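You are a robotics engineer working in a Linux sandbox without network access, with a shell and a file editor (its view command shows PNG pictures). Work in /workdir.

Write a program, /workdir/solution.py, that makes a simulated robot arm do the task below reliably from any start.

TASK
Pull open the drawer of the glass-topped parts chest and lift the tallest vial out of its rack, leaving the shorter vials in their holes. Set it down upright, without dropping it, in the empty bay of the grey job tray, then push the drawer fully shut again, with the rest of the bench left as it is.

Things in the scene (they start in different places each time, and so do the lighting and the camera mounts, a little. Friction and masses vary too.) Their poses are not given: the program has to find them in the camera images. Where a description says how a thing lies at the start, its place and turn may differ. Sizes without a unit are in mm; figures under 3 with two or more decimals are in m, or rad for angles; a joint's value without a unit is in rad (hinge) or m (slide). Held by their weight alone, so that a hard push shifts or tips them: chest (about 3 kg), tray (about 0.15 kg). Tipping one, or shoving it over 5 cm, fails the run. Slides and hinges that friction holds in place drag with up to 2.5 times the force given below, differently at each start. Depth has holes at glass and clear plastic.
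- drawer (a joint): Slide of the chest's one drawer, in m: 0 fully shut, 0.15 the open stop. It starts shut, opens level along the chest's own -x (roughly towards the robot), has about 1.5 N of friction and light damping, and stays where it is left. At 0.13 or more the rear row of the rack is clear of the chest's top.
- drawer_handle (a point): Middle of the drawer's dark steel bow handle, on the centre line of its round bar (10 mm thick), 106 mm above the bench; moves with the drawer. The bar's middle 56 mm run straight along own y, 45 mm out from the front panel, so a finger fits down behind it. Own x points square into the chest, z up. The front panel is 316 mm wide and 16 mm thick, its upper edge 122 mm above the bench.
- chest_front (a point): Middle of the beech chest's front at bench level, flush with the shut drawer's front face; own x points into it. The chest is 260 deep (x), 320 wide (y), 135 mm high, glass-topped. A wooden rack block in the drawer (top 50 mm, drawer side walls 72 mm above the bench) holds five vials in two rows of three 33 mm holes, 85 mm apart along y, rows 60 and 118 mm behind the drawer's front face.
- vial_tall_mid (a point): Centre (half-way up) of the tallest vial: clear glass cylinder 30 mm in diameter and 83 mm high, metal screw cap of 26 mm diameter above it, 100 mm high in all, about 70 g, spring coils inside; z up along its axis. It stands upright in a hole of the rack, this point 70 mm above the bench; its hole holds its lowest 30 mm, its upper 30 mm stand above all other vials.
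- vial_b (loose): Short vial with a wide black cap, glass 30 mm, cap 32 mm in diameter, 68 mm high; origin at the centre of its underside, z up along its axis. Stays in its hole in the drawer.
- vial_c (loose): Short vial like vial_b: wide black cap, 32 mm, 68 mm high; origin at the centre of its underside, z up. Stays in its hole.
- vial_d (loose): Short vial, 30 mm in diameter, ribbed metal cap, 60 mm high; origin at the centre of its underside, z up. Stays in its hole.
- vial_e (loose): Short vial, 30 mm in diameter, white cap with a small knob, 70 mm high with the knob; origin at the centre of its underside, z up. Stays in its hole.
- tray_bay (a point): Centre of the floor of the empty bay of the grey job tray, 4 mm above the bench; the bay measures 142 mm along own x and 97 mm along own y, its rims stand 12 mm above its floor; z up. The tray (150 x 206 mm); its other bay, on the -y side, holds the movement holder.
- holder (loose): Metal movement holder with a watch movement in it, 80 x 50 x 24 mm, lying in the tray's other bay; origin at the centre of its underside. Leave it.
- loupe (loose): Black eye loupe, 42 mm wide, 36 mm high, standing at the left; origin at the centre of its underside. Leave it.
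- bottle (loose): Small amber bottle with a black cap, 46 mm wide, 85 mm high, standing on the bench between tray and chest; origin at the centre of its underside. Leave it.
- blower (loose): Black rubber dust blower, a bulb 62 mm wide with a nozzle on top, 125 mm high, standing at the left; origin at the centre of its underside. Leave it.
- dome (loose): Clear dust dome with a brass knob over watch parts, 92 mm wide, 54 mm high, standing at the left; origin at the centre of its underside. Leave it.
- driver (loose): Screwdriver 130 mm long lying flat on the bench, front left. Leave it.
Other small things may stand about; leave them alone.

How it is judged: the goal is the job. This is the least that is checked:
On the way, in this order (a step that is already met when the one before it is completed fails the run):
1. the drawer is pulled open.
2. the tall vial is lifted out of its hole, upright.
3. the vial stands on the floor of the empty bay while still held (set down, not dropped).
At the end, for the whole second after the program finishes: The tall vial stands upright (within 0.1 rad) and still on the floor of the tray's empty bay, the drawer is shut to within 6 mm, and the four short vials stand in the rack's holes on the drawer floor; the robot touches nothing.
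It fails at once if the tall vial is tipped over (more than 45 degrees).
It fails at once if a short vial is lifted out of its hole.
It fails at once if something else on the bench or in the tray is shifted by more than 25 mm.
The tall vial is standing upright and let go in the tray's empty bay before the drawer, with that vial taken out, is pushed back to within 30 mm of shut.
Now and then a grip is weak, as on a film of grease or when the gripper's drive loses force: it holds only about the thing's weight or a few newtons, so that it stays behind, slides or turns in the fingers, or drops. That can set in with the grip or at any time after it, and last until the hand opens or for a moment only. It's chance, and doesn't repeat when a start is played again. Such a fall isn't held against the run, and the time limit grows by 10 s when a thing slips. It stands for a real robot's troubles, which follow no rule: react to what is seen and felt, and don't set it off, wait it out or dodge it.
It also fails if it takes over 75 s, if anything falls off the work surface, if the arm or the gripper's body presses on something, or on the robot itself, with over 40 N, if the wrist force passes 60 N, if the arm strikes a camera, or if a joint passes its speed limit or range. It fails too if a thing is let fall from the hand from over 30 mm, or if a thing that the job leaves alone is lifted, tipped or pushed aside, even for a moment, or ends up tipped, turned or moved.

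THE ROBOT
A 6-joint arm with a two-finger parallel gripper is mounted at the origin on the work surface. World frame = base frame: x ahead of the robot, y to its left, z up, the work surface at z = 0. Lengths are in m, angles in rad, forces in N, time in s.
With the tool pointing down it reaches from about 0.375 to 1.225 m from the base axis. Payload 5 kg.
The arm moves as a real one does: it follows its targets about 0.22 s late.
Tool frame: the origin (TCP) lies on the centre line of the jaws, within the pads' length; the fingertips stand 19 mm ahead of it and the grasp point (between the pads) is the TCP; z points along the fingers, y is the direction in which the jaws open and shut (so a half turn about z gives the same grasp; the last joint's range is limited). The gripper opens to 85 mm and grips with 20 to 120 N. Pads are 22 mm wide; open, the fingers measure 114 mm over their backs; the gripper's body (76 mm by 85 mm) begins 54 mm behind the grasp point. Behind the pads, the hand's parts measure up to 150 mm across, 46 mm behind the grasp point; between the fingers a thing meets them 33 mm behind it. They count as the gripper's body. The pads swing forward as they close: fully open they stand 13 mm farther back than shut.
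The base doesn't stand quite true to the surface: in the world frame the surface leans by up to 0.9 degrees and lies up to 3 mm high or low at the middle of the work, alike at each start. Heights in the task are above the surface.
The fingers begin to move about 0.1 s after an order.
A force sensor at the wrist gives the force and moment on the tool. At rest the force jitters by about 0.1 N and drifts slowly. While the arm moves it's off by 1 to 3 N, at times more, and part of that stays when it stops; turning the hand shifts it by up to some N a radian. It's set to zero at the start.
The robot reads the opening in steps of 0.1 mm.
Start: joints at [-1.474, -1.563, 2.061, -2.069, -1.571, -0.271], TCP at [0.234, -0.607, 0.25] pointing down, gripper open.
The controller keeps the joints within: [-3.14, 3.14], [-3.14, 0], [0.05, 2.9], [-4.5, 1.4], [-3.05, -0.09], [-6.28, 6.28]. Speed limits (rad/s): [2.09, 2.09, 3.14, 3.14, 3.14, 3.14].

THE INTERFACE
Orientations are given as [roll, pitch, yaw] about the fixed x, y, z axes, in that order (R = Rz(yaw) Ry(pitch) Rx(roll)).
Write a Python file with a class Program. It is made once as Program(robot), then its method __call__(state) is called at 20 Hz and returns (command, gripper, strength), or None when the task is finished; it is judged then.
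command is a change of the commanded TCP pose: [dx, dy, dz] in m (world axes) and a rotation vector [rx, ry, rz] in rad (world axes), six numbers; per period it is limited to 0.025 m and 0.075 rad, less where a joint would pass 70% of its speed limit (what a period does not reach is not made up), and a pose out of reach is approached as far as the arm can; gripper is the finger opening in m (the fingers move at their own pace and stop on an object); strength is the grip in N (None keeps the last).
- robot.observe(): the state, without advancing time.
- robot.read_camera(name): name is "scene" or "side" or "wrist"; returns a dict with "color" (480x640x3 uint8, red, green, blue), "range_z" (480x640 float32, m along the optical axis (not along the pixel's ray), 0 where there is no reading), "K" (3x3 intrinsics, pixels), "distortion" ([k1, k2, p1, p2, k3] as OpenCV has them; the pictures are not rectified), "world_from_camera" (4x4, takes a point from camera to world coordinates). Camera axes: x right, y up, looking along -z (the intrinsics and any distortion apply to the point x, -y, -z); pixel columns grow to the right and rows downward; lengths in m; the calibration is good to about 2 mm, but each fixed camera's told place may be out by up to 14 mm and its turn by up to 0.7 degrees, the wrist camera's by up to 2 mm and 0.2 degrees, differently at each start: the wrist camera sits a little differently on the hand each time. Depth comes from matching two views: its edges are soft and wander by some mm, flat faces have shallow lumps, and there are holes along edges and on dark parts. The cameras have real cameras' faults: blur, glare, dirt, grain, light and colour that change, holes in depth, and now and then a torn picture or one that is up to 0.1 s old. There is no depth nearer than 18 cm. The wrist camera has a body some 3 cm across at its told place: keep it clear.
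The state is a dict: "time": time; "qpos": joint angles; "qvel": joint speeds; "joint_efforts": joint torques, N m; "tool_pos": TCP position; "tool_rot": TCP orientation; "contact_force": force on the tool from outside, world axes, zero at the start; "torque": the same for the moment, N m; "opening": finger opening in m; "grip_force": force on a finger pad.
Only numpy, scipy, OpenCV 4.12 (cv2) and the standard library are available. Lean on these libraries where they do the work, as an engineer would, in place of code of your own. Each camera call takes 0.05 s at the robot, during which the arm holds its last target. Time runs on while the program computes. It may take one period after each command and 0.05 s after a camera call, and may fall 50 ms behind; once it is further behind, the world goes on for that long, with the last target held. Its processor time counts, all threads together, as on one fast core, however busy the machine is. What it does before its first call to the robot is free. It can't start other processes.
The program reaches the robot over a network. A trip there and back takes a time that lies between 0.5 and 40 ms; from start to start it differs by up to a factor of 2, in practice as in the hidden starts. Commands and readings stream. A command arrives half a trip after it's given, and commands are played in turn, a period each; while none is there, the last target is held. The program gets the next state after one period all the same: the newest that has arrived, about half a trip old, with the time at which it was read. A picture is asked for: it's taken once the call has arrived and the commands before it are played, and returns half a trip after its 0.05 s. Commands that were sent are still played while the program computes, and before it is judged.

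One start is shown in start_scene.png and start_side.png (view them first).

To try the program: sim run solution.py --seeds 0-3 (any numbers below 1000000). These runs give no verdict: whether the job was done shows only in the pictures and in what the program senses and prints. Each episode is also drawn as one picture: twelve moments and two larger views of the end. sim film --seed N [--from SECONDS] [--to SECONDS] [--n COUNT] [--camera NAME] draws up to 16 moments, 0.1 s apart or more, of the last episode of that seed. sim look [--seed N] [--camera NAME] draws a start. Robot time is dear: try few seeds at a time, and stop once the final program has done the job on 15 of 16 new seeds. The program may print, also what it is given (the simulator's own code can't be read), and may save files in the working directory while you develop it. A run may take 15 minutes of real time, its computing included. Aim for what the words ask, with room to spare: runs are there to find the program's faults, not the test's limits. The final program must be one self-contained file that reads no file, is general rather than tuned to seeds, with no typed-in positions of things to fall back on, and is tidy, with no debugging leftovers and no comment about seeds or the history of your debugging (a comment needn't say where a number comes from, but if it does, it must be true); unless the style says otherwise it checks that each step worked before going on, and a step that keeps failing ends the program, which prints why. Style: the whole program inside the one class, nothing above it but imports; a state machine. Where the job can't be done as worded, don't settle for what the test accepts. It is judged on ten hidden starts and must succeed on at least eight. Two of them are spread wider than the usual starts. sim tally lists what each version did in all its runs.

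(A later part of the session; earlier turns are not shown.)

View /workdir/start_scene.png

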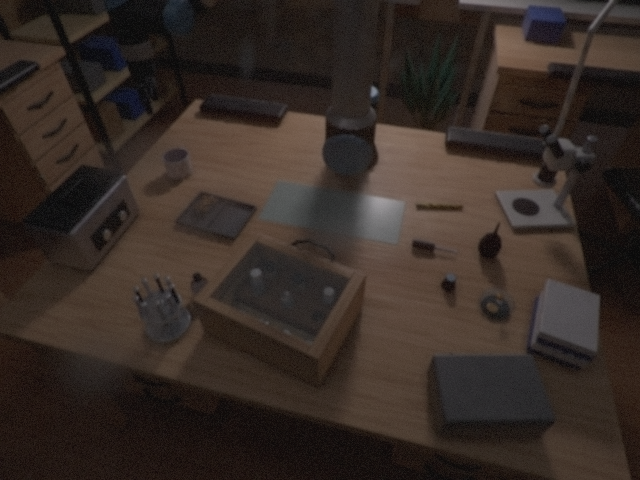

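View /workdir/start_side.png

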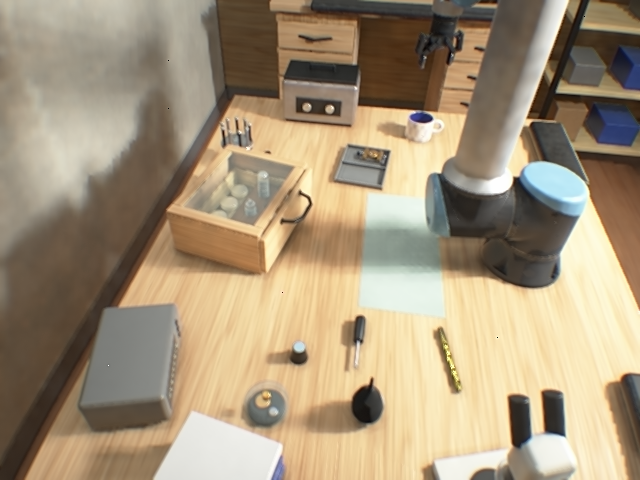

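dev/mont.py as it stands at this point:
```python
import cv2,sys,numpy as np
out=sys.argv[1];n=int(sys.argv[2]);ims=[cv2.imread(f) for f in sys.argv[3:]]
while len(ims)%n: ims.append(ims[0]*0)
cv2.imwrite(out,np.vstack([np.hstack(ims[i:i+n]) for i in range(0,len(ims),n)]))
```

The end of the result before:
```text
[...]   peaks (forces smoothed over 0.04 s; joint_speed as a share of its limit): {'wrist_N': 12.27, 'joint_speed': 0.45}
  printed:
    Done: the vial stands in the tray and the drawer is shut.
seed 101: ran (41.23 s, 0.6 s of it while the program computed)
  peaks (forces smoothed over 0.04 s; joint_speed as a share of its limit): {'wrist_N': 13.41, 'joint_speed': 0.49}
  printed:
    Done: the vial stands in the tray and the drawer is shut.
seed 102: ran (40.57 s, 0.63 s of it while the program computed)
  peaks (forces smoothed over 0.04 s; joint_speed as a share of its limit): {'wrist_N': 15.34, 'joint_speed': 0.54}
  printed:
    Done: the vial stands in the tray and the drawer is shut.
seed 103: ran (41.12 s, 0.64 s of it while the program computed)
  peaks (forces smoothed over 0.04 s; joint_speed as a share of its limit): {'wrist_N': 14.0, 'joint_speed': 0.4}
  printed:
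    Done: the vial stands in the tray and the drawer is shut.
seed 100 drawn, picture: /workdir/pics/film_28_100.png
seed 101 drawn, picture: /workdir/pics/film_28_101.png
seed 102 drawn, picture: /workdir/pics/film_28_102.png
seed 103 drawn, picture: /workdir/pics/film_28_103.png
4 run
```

```bash
cd /workdir; sim run solution.py --seeds 104-109 | grep -v -E 'printed|drawn'
```

```text
seed 104: ran (40.62 s, 0.57 s of it while the program computed)
  peaks (forces smoothed over 0.04 s; joint_speed as a share of its limit): {'wrist_N': 11.82, 'joint_speed': 0.41}
    Done: the vial stands in the tray and the drawer is shut.
seed 105: ran (40.78 s, 0.56 s of it while the program computed)
  peaks (forces smoothed over 0.04 s; joint_speed as a share of its limit): {'wrist_N': 15.2, 'joint_speed': 0.4}
    Done: the vial stands in the tray and the drawer is shut.
seed 106: ran (40.11 s, 0.57 s of it while the program computed)
  peaks (forces smoothed over 0.04 s; joint_speed as a share of its limit): {'wrist_N': 12.03, 'joint_speed': 0.4}
    Done: the vial stands in the tray and the drawer is shut.
seed 107: ran (39.18 s, 0.48 s of it while the program computed)
  peaks (forces smoothed over 0.04 s; joint_speed as a share of its limit): {'wrist_N': 14.13, 'joint_speed': 0.4}
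    Done: the vial stands in the tray and the drawer is shut.
seed 108: ran (40.67 s, 0.48 s of it while the program computed)
  peaks (forces smoothed over 0.04 s; joint_speed as a share of its limit): {'wrist_N': 13.8, 'joint_speed': 0.41}
    Done: the vial stands in the tray and the drawer is shut.
seed 109: ran (40.28 s, 0.5 s of it while the program computed)
  peaks (forces smoothed over 0.04 s; joint_speed as a share of its limit): {'wrist_N': 11.69, 'joint_speed': 0.58}
    Done: the vial stands in the tray and the drawer is shut.
6 run
```

```bash
cd /workdir; sim run solution.py --seeds 110-115 | grep -v -E 'printed|drawn'; sim tally; python3 - <<'E'
import cv2,glob,numpy as np
for k,rg in (('m',range(100,108)),('m2',range(108,116))):
    T=[]
    for s in rg:
        im=cv2.imread(glob.glob(f'/workdir/pics/film_*_{s}.png')[0])[675:]
        im=np.hstack([cv2.resize(im[:300,80:520],(440,300)),cv2.resize(im[90:330,730:1090],(450,300),interpolation=cv2.INTER_CUBIC)]);cv2.putText(im,str(s),(5,290),0,.8,(0,0,255),2);T.append(im)
    cv2.imwrite(f'/workdir/pics/{k}.png',np.vstack([np.hstack(T[i:i+2]) for i in range(0,8,2)]))
E
```

View /workdir/pics/m.png

View /workdir/pics/m2.png

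```text
seed 110: ran (40.14 s, 0.62 s of it while the program computed)
  peaks (forces smoothed over 0.04 s; joint_speed as a share of its limit): {'wrist_N': 14.07, 'joint_speed': 0.4}
    Done: the vial stands in the tray and the drawer is shut.
seed 111: ran (40.04 s, 0.62 s of it while the program computed)
  peaks (forces smoothed over 0.04 s; joint_speed as a share of its limit): {'wrist_N': 11.27, 'joint_speed': 0.41}
    Done: the vial stands in the tray and the drawer is shut.
seed 112: ran (40.66 s, 0.62 s of it while the program computed)
  peaks (forces smoothed over 0.04 s; joint_speed as a share of its limit): {'wrist_N': 14.07, 'joint_speed': 0.41}
    Done: the vial stands in the tray and the drawer is shut.
seed 113: ran (39.78 s, 0.68 s of it while the program computed)
  peaks (forces smoothed over 0.04 s; joint_speed as a share of its limit): {'wrist_N': 14.34, 'joint_speed': 0.41}
    Done: the vial stands in the tray and the drawer is shut.
seed 114: ran (40.1 s, 0.51 s of it while the program computed)
  peaks (forces smoothed over 0.04 s; joint_speed as a share of its limit): {'wrist_N': 13.61, 'joint_speed': 0.4}
    Done: the vial stands in the tray and the drawer is shut.
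seed 115: ran (39.78 s, 0.55 s of it while the program computed)
  peaks (forces smoothed over 0.04 s; joint_speed as a share of its limit): {'wrist_N': 11.88, 'joint_speed': 0.48}
    Done: the vial stands in the tray and the drawer is shut.
6 run
version 1, dev/grab.py: 1 runs, on seeds 0; peak wrist force 0 N, highest fall 0 mm, largest shift of a thing to be left alone 0 mm
version 2, dev/grab.py: 9 runs, on seeds 1-9; peak wrist force 0 N, highest fall 0 mm, largest shift of a thing to be left alone 0 mm
version 3, dev/ex1.py: 1 runs, on seeds 8; peak wrist force 1 N, highest fall 0 mm, largest shift of a thing to be left alone 0 mm
version 4, dev/t.py: 1 runs, on seeds 8; peak wrist force 27 N, highest fall 0 mm, largest shift of a thing to be left alone 0 mm
version 5, dev/t.py: 3 runs, on seeds 0,6,9; peak wrist force 12 N, highest fall 0 mm, largest shift of a thing to be left alone 0 mm
version 6, dev/t.py: 6 runs, on seeds 1-5,7; peak wrist force 20 N, highest fall 0 mm, largest shift of a thing to be left alone 0 mm
version 7, dev/fault1.py: 1 runs, on seeds 1; peak wrist force 12 N, highest fall 0 mm, largest shift of a thing to be left alone 0 mm
version 8, dev/fault2.py: 1 runs, on seeds 3; peak wrist force 16 N, highest fall 1 mm, largest shift of a thing to be left alone 0 mm
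version 9, dev/fault3.py: 1 runs, on seeds 4; peak wrist force 15 N, highest fall 0 mm, largest shift of a thing to be left alone 0 mm
version 10, solution.py as it stands: 16 runs, on seeds 100-115; peak wrist force 15 N, highest fall 0 mm, largest shift of a thing to be left alone 0 mm
```

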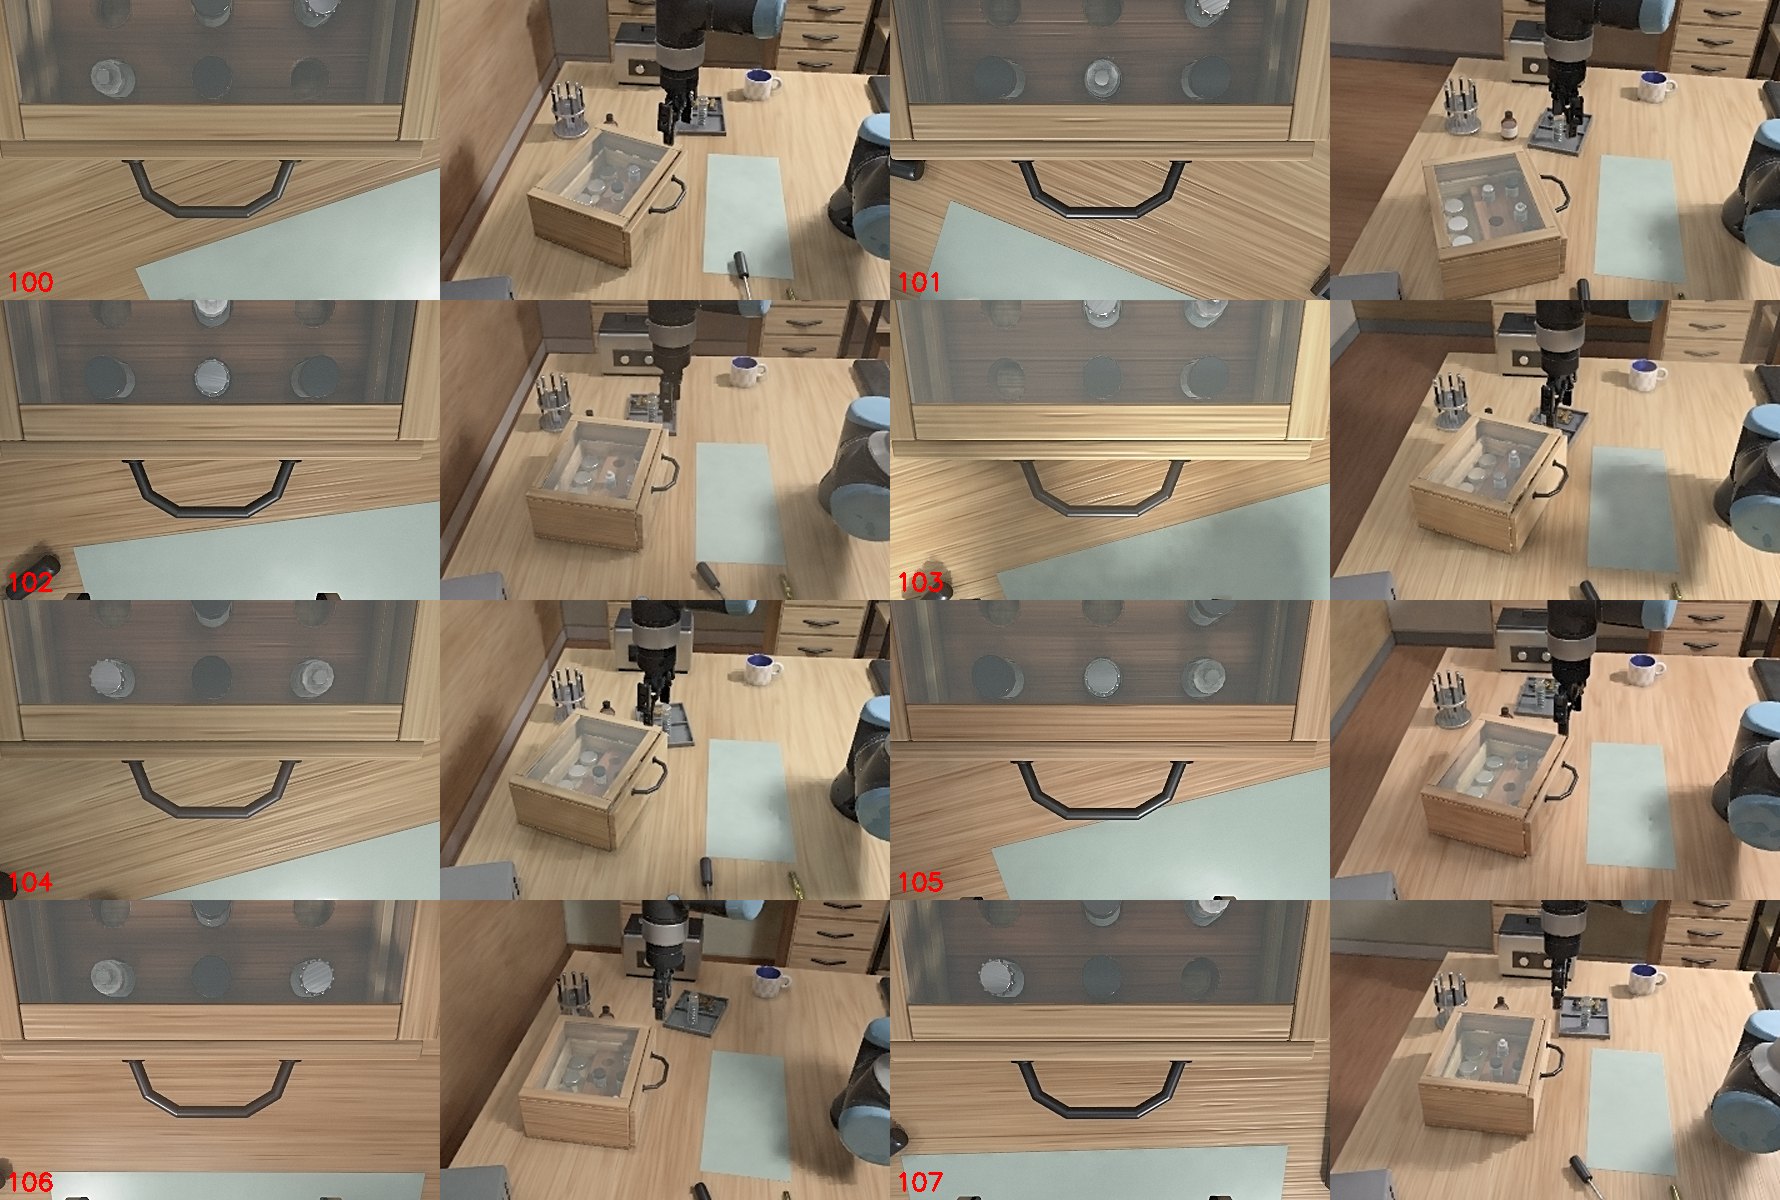

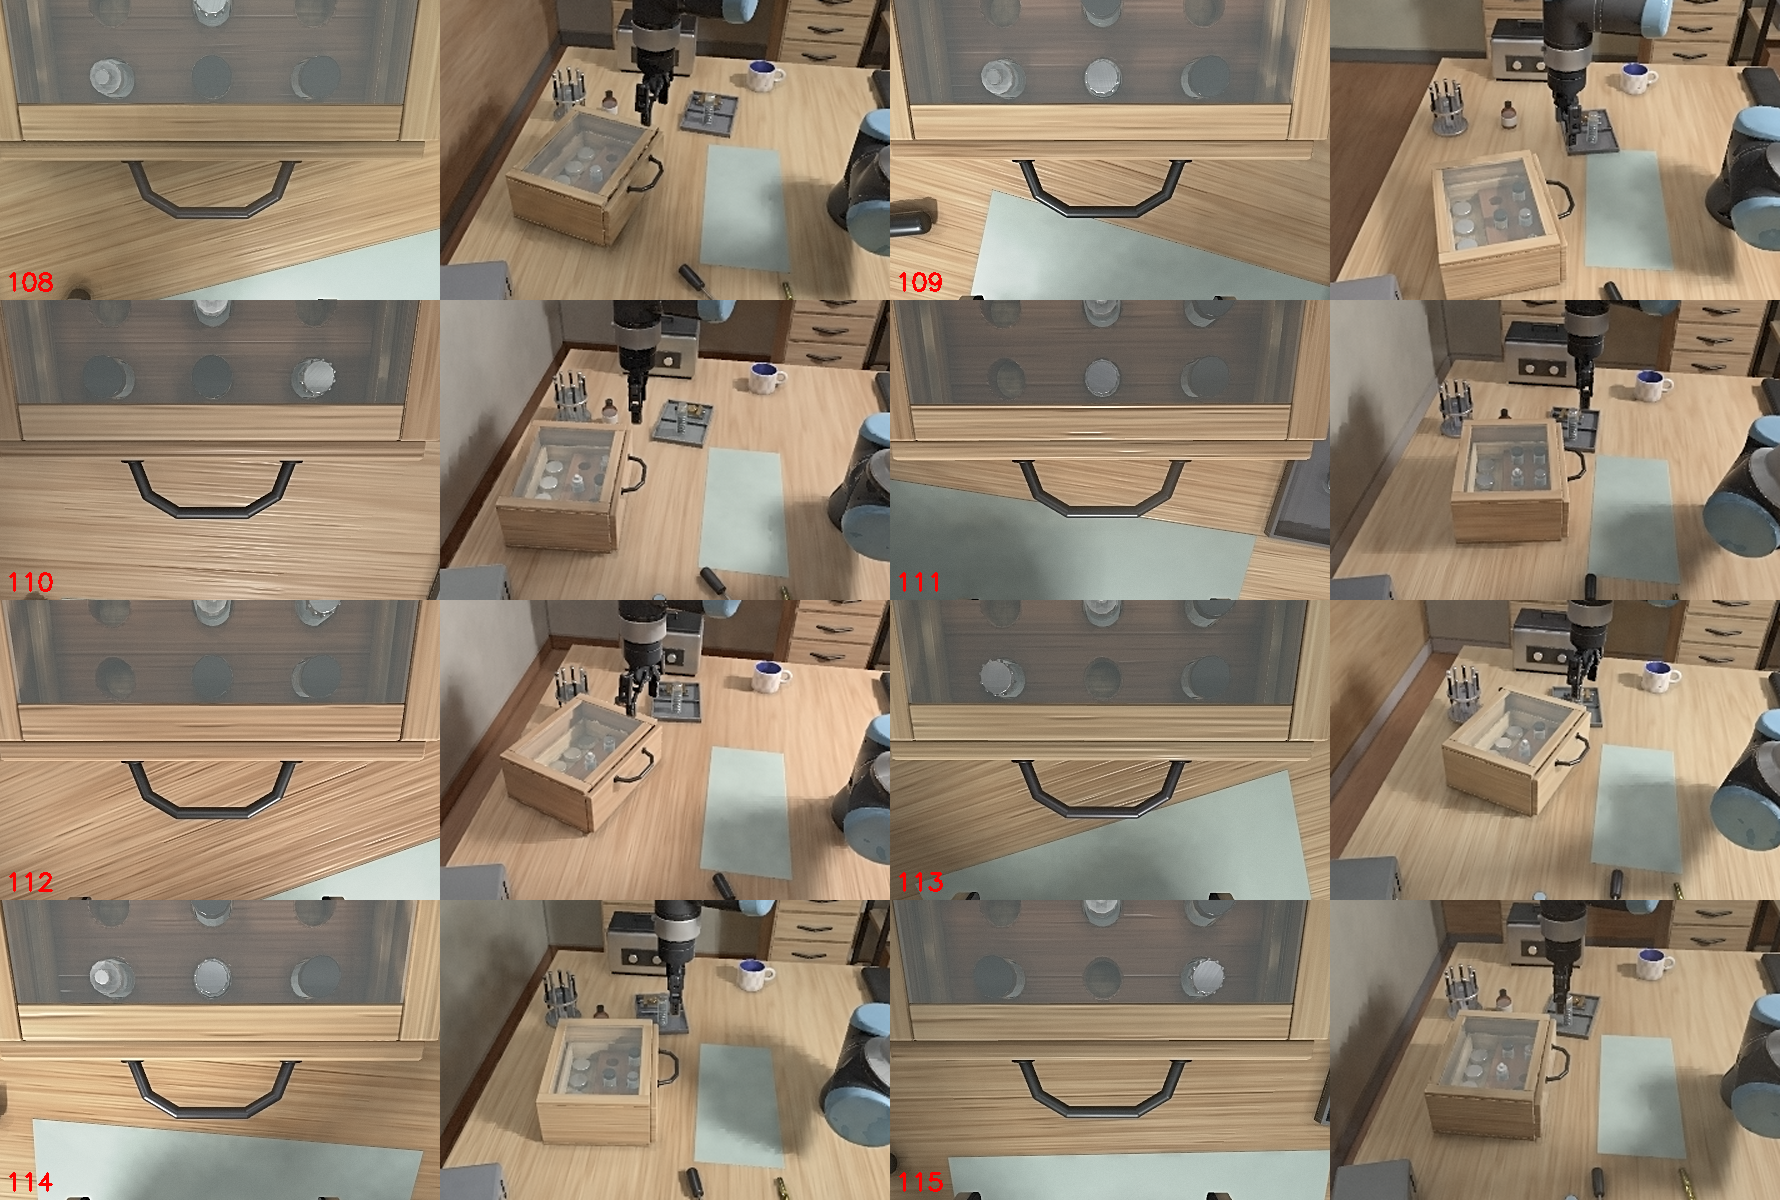

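```bash
cd /workdir; a=$(sim film --seed 103 --from 39 --n 2 --camera scene | grep -o '/workdir.*png'); b=$(sim film --seed 113 --from 38 --n 2 --camera scene| grep -o '/workdir.*png'); python3 dev/mont.py pics/m.png 1 $a $b; grep -n -i -E 'seed|open\(|pickle|debug' solution.py; wc -l solution.py
```

View /workdir/pics/m.png

```text
156:    def check_open(self):
665 solution.py
```

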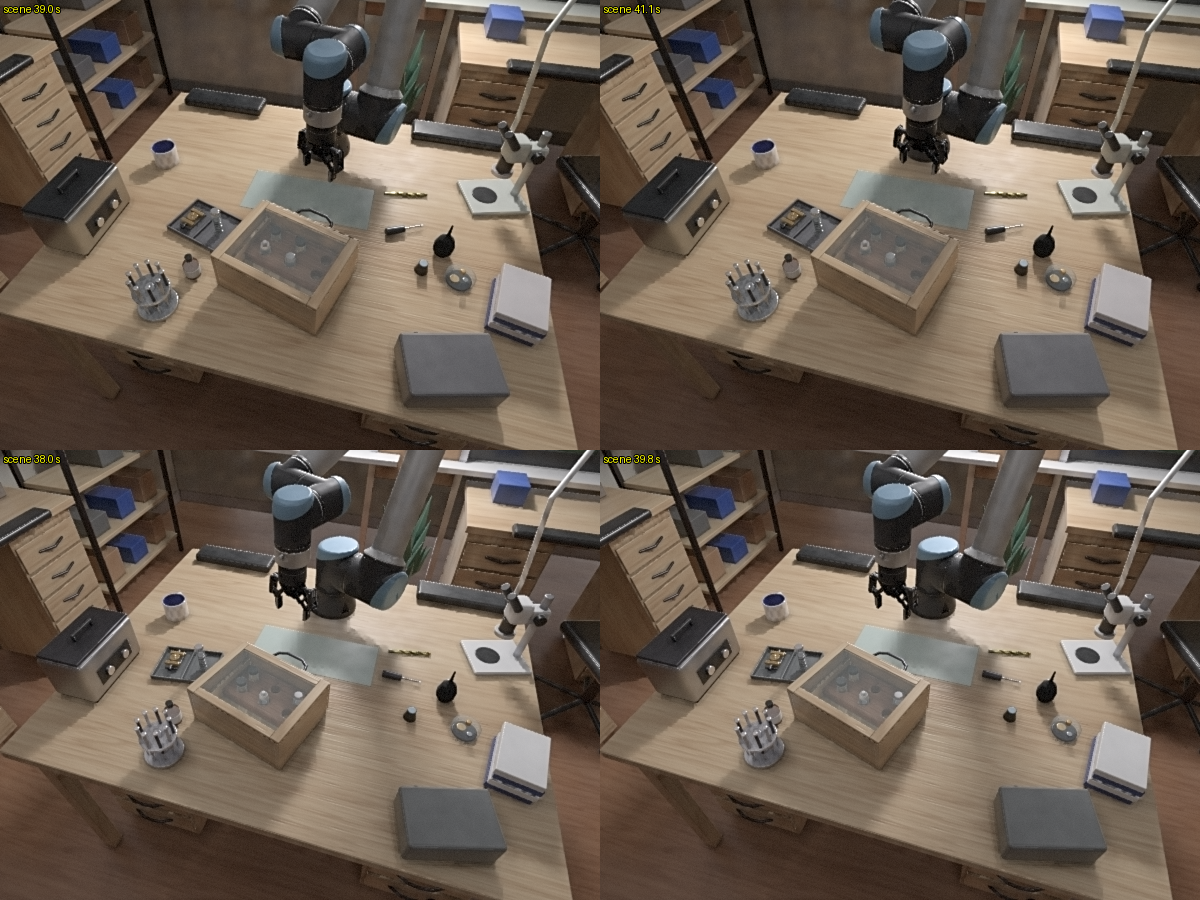

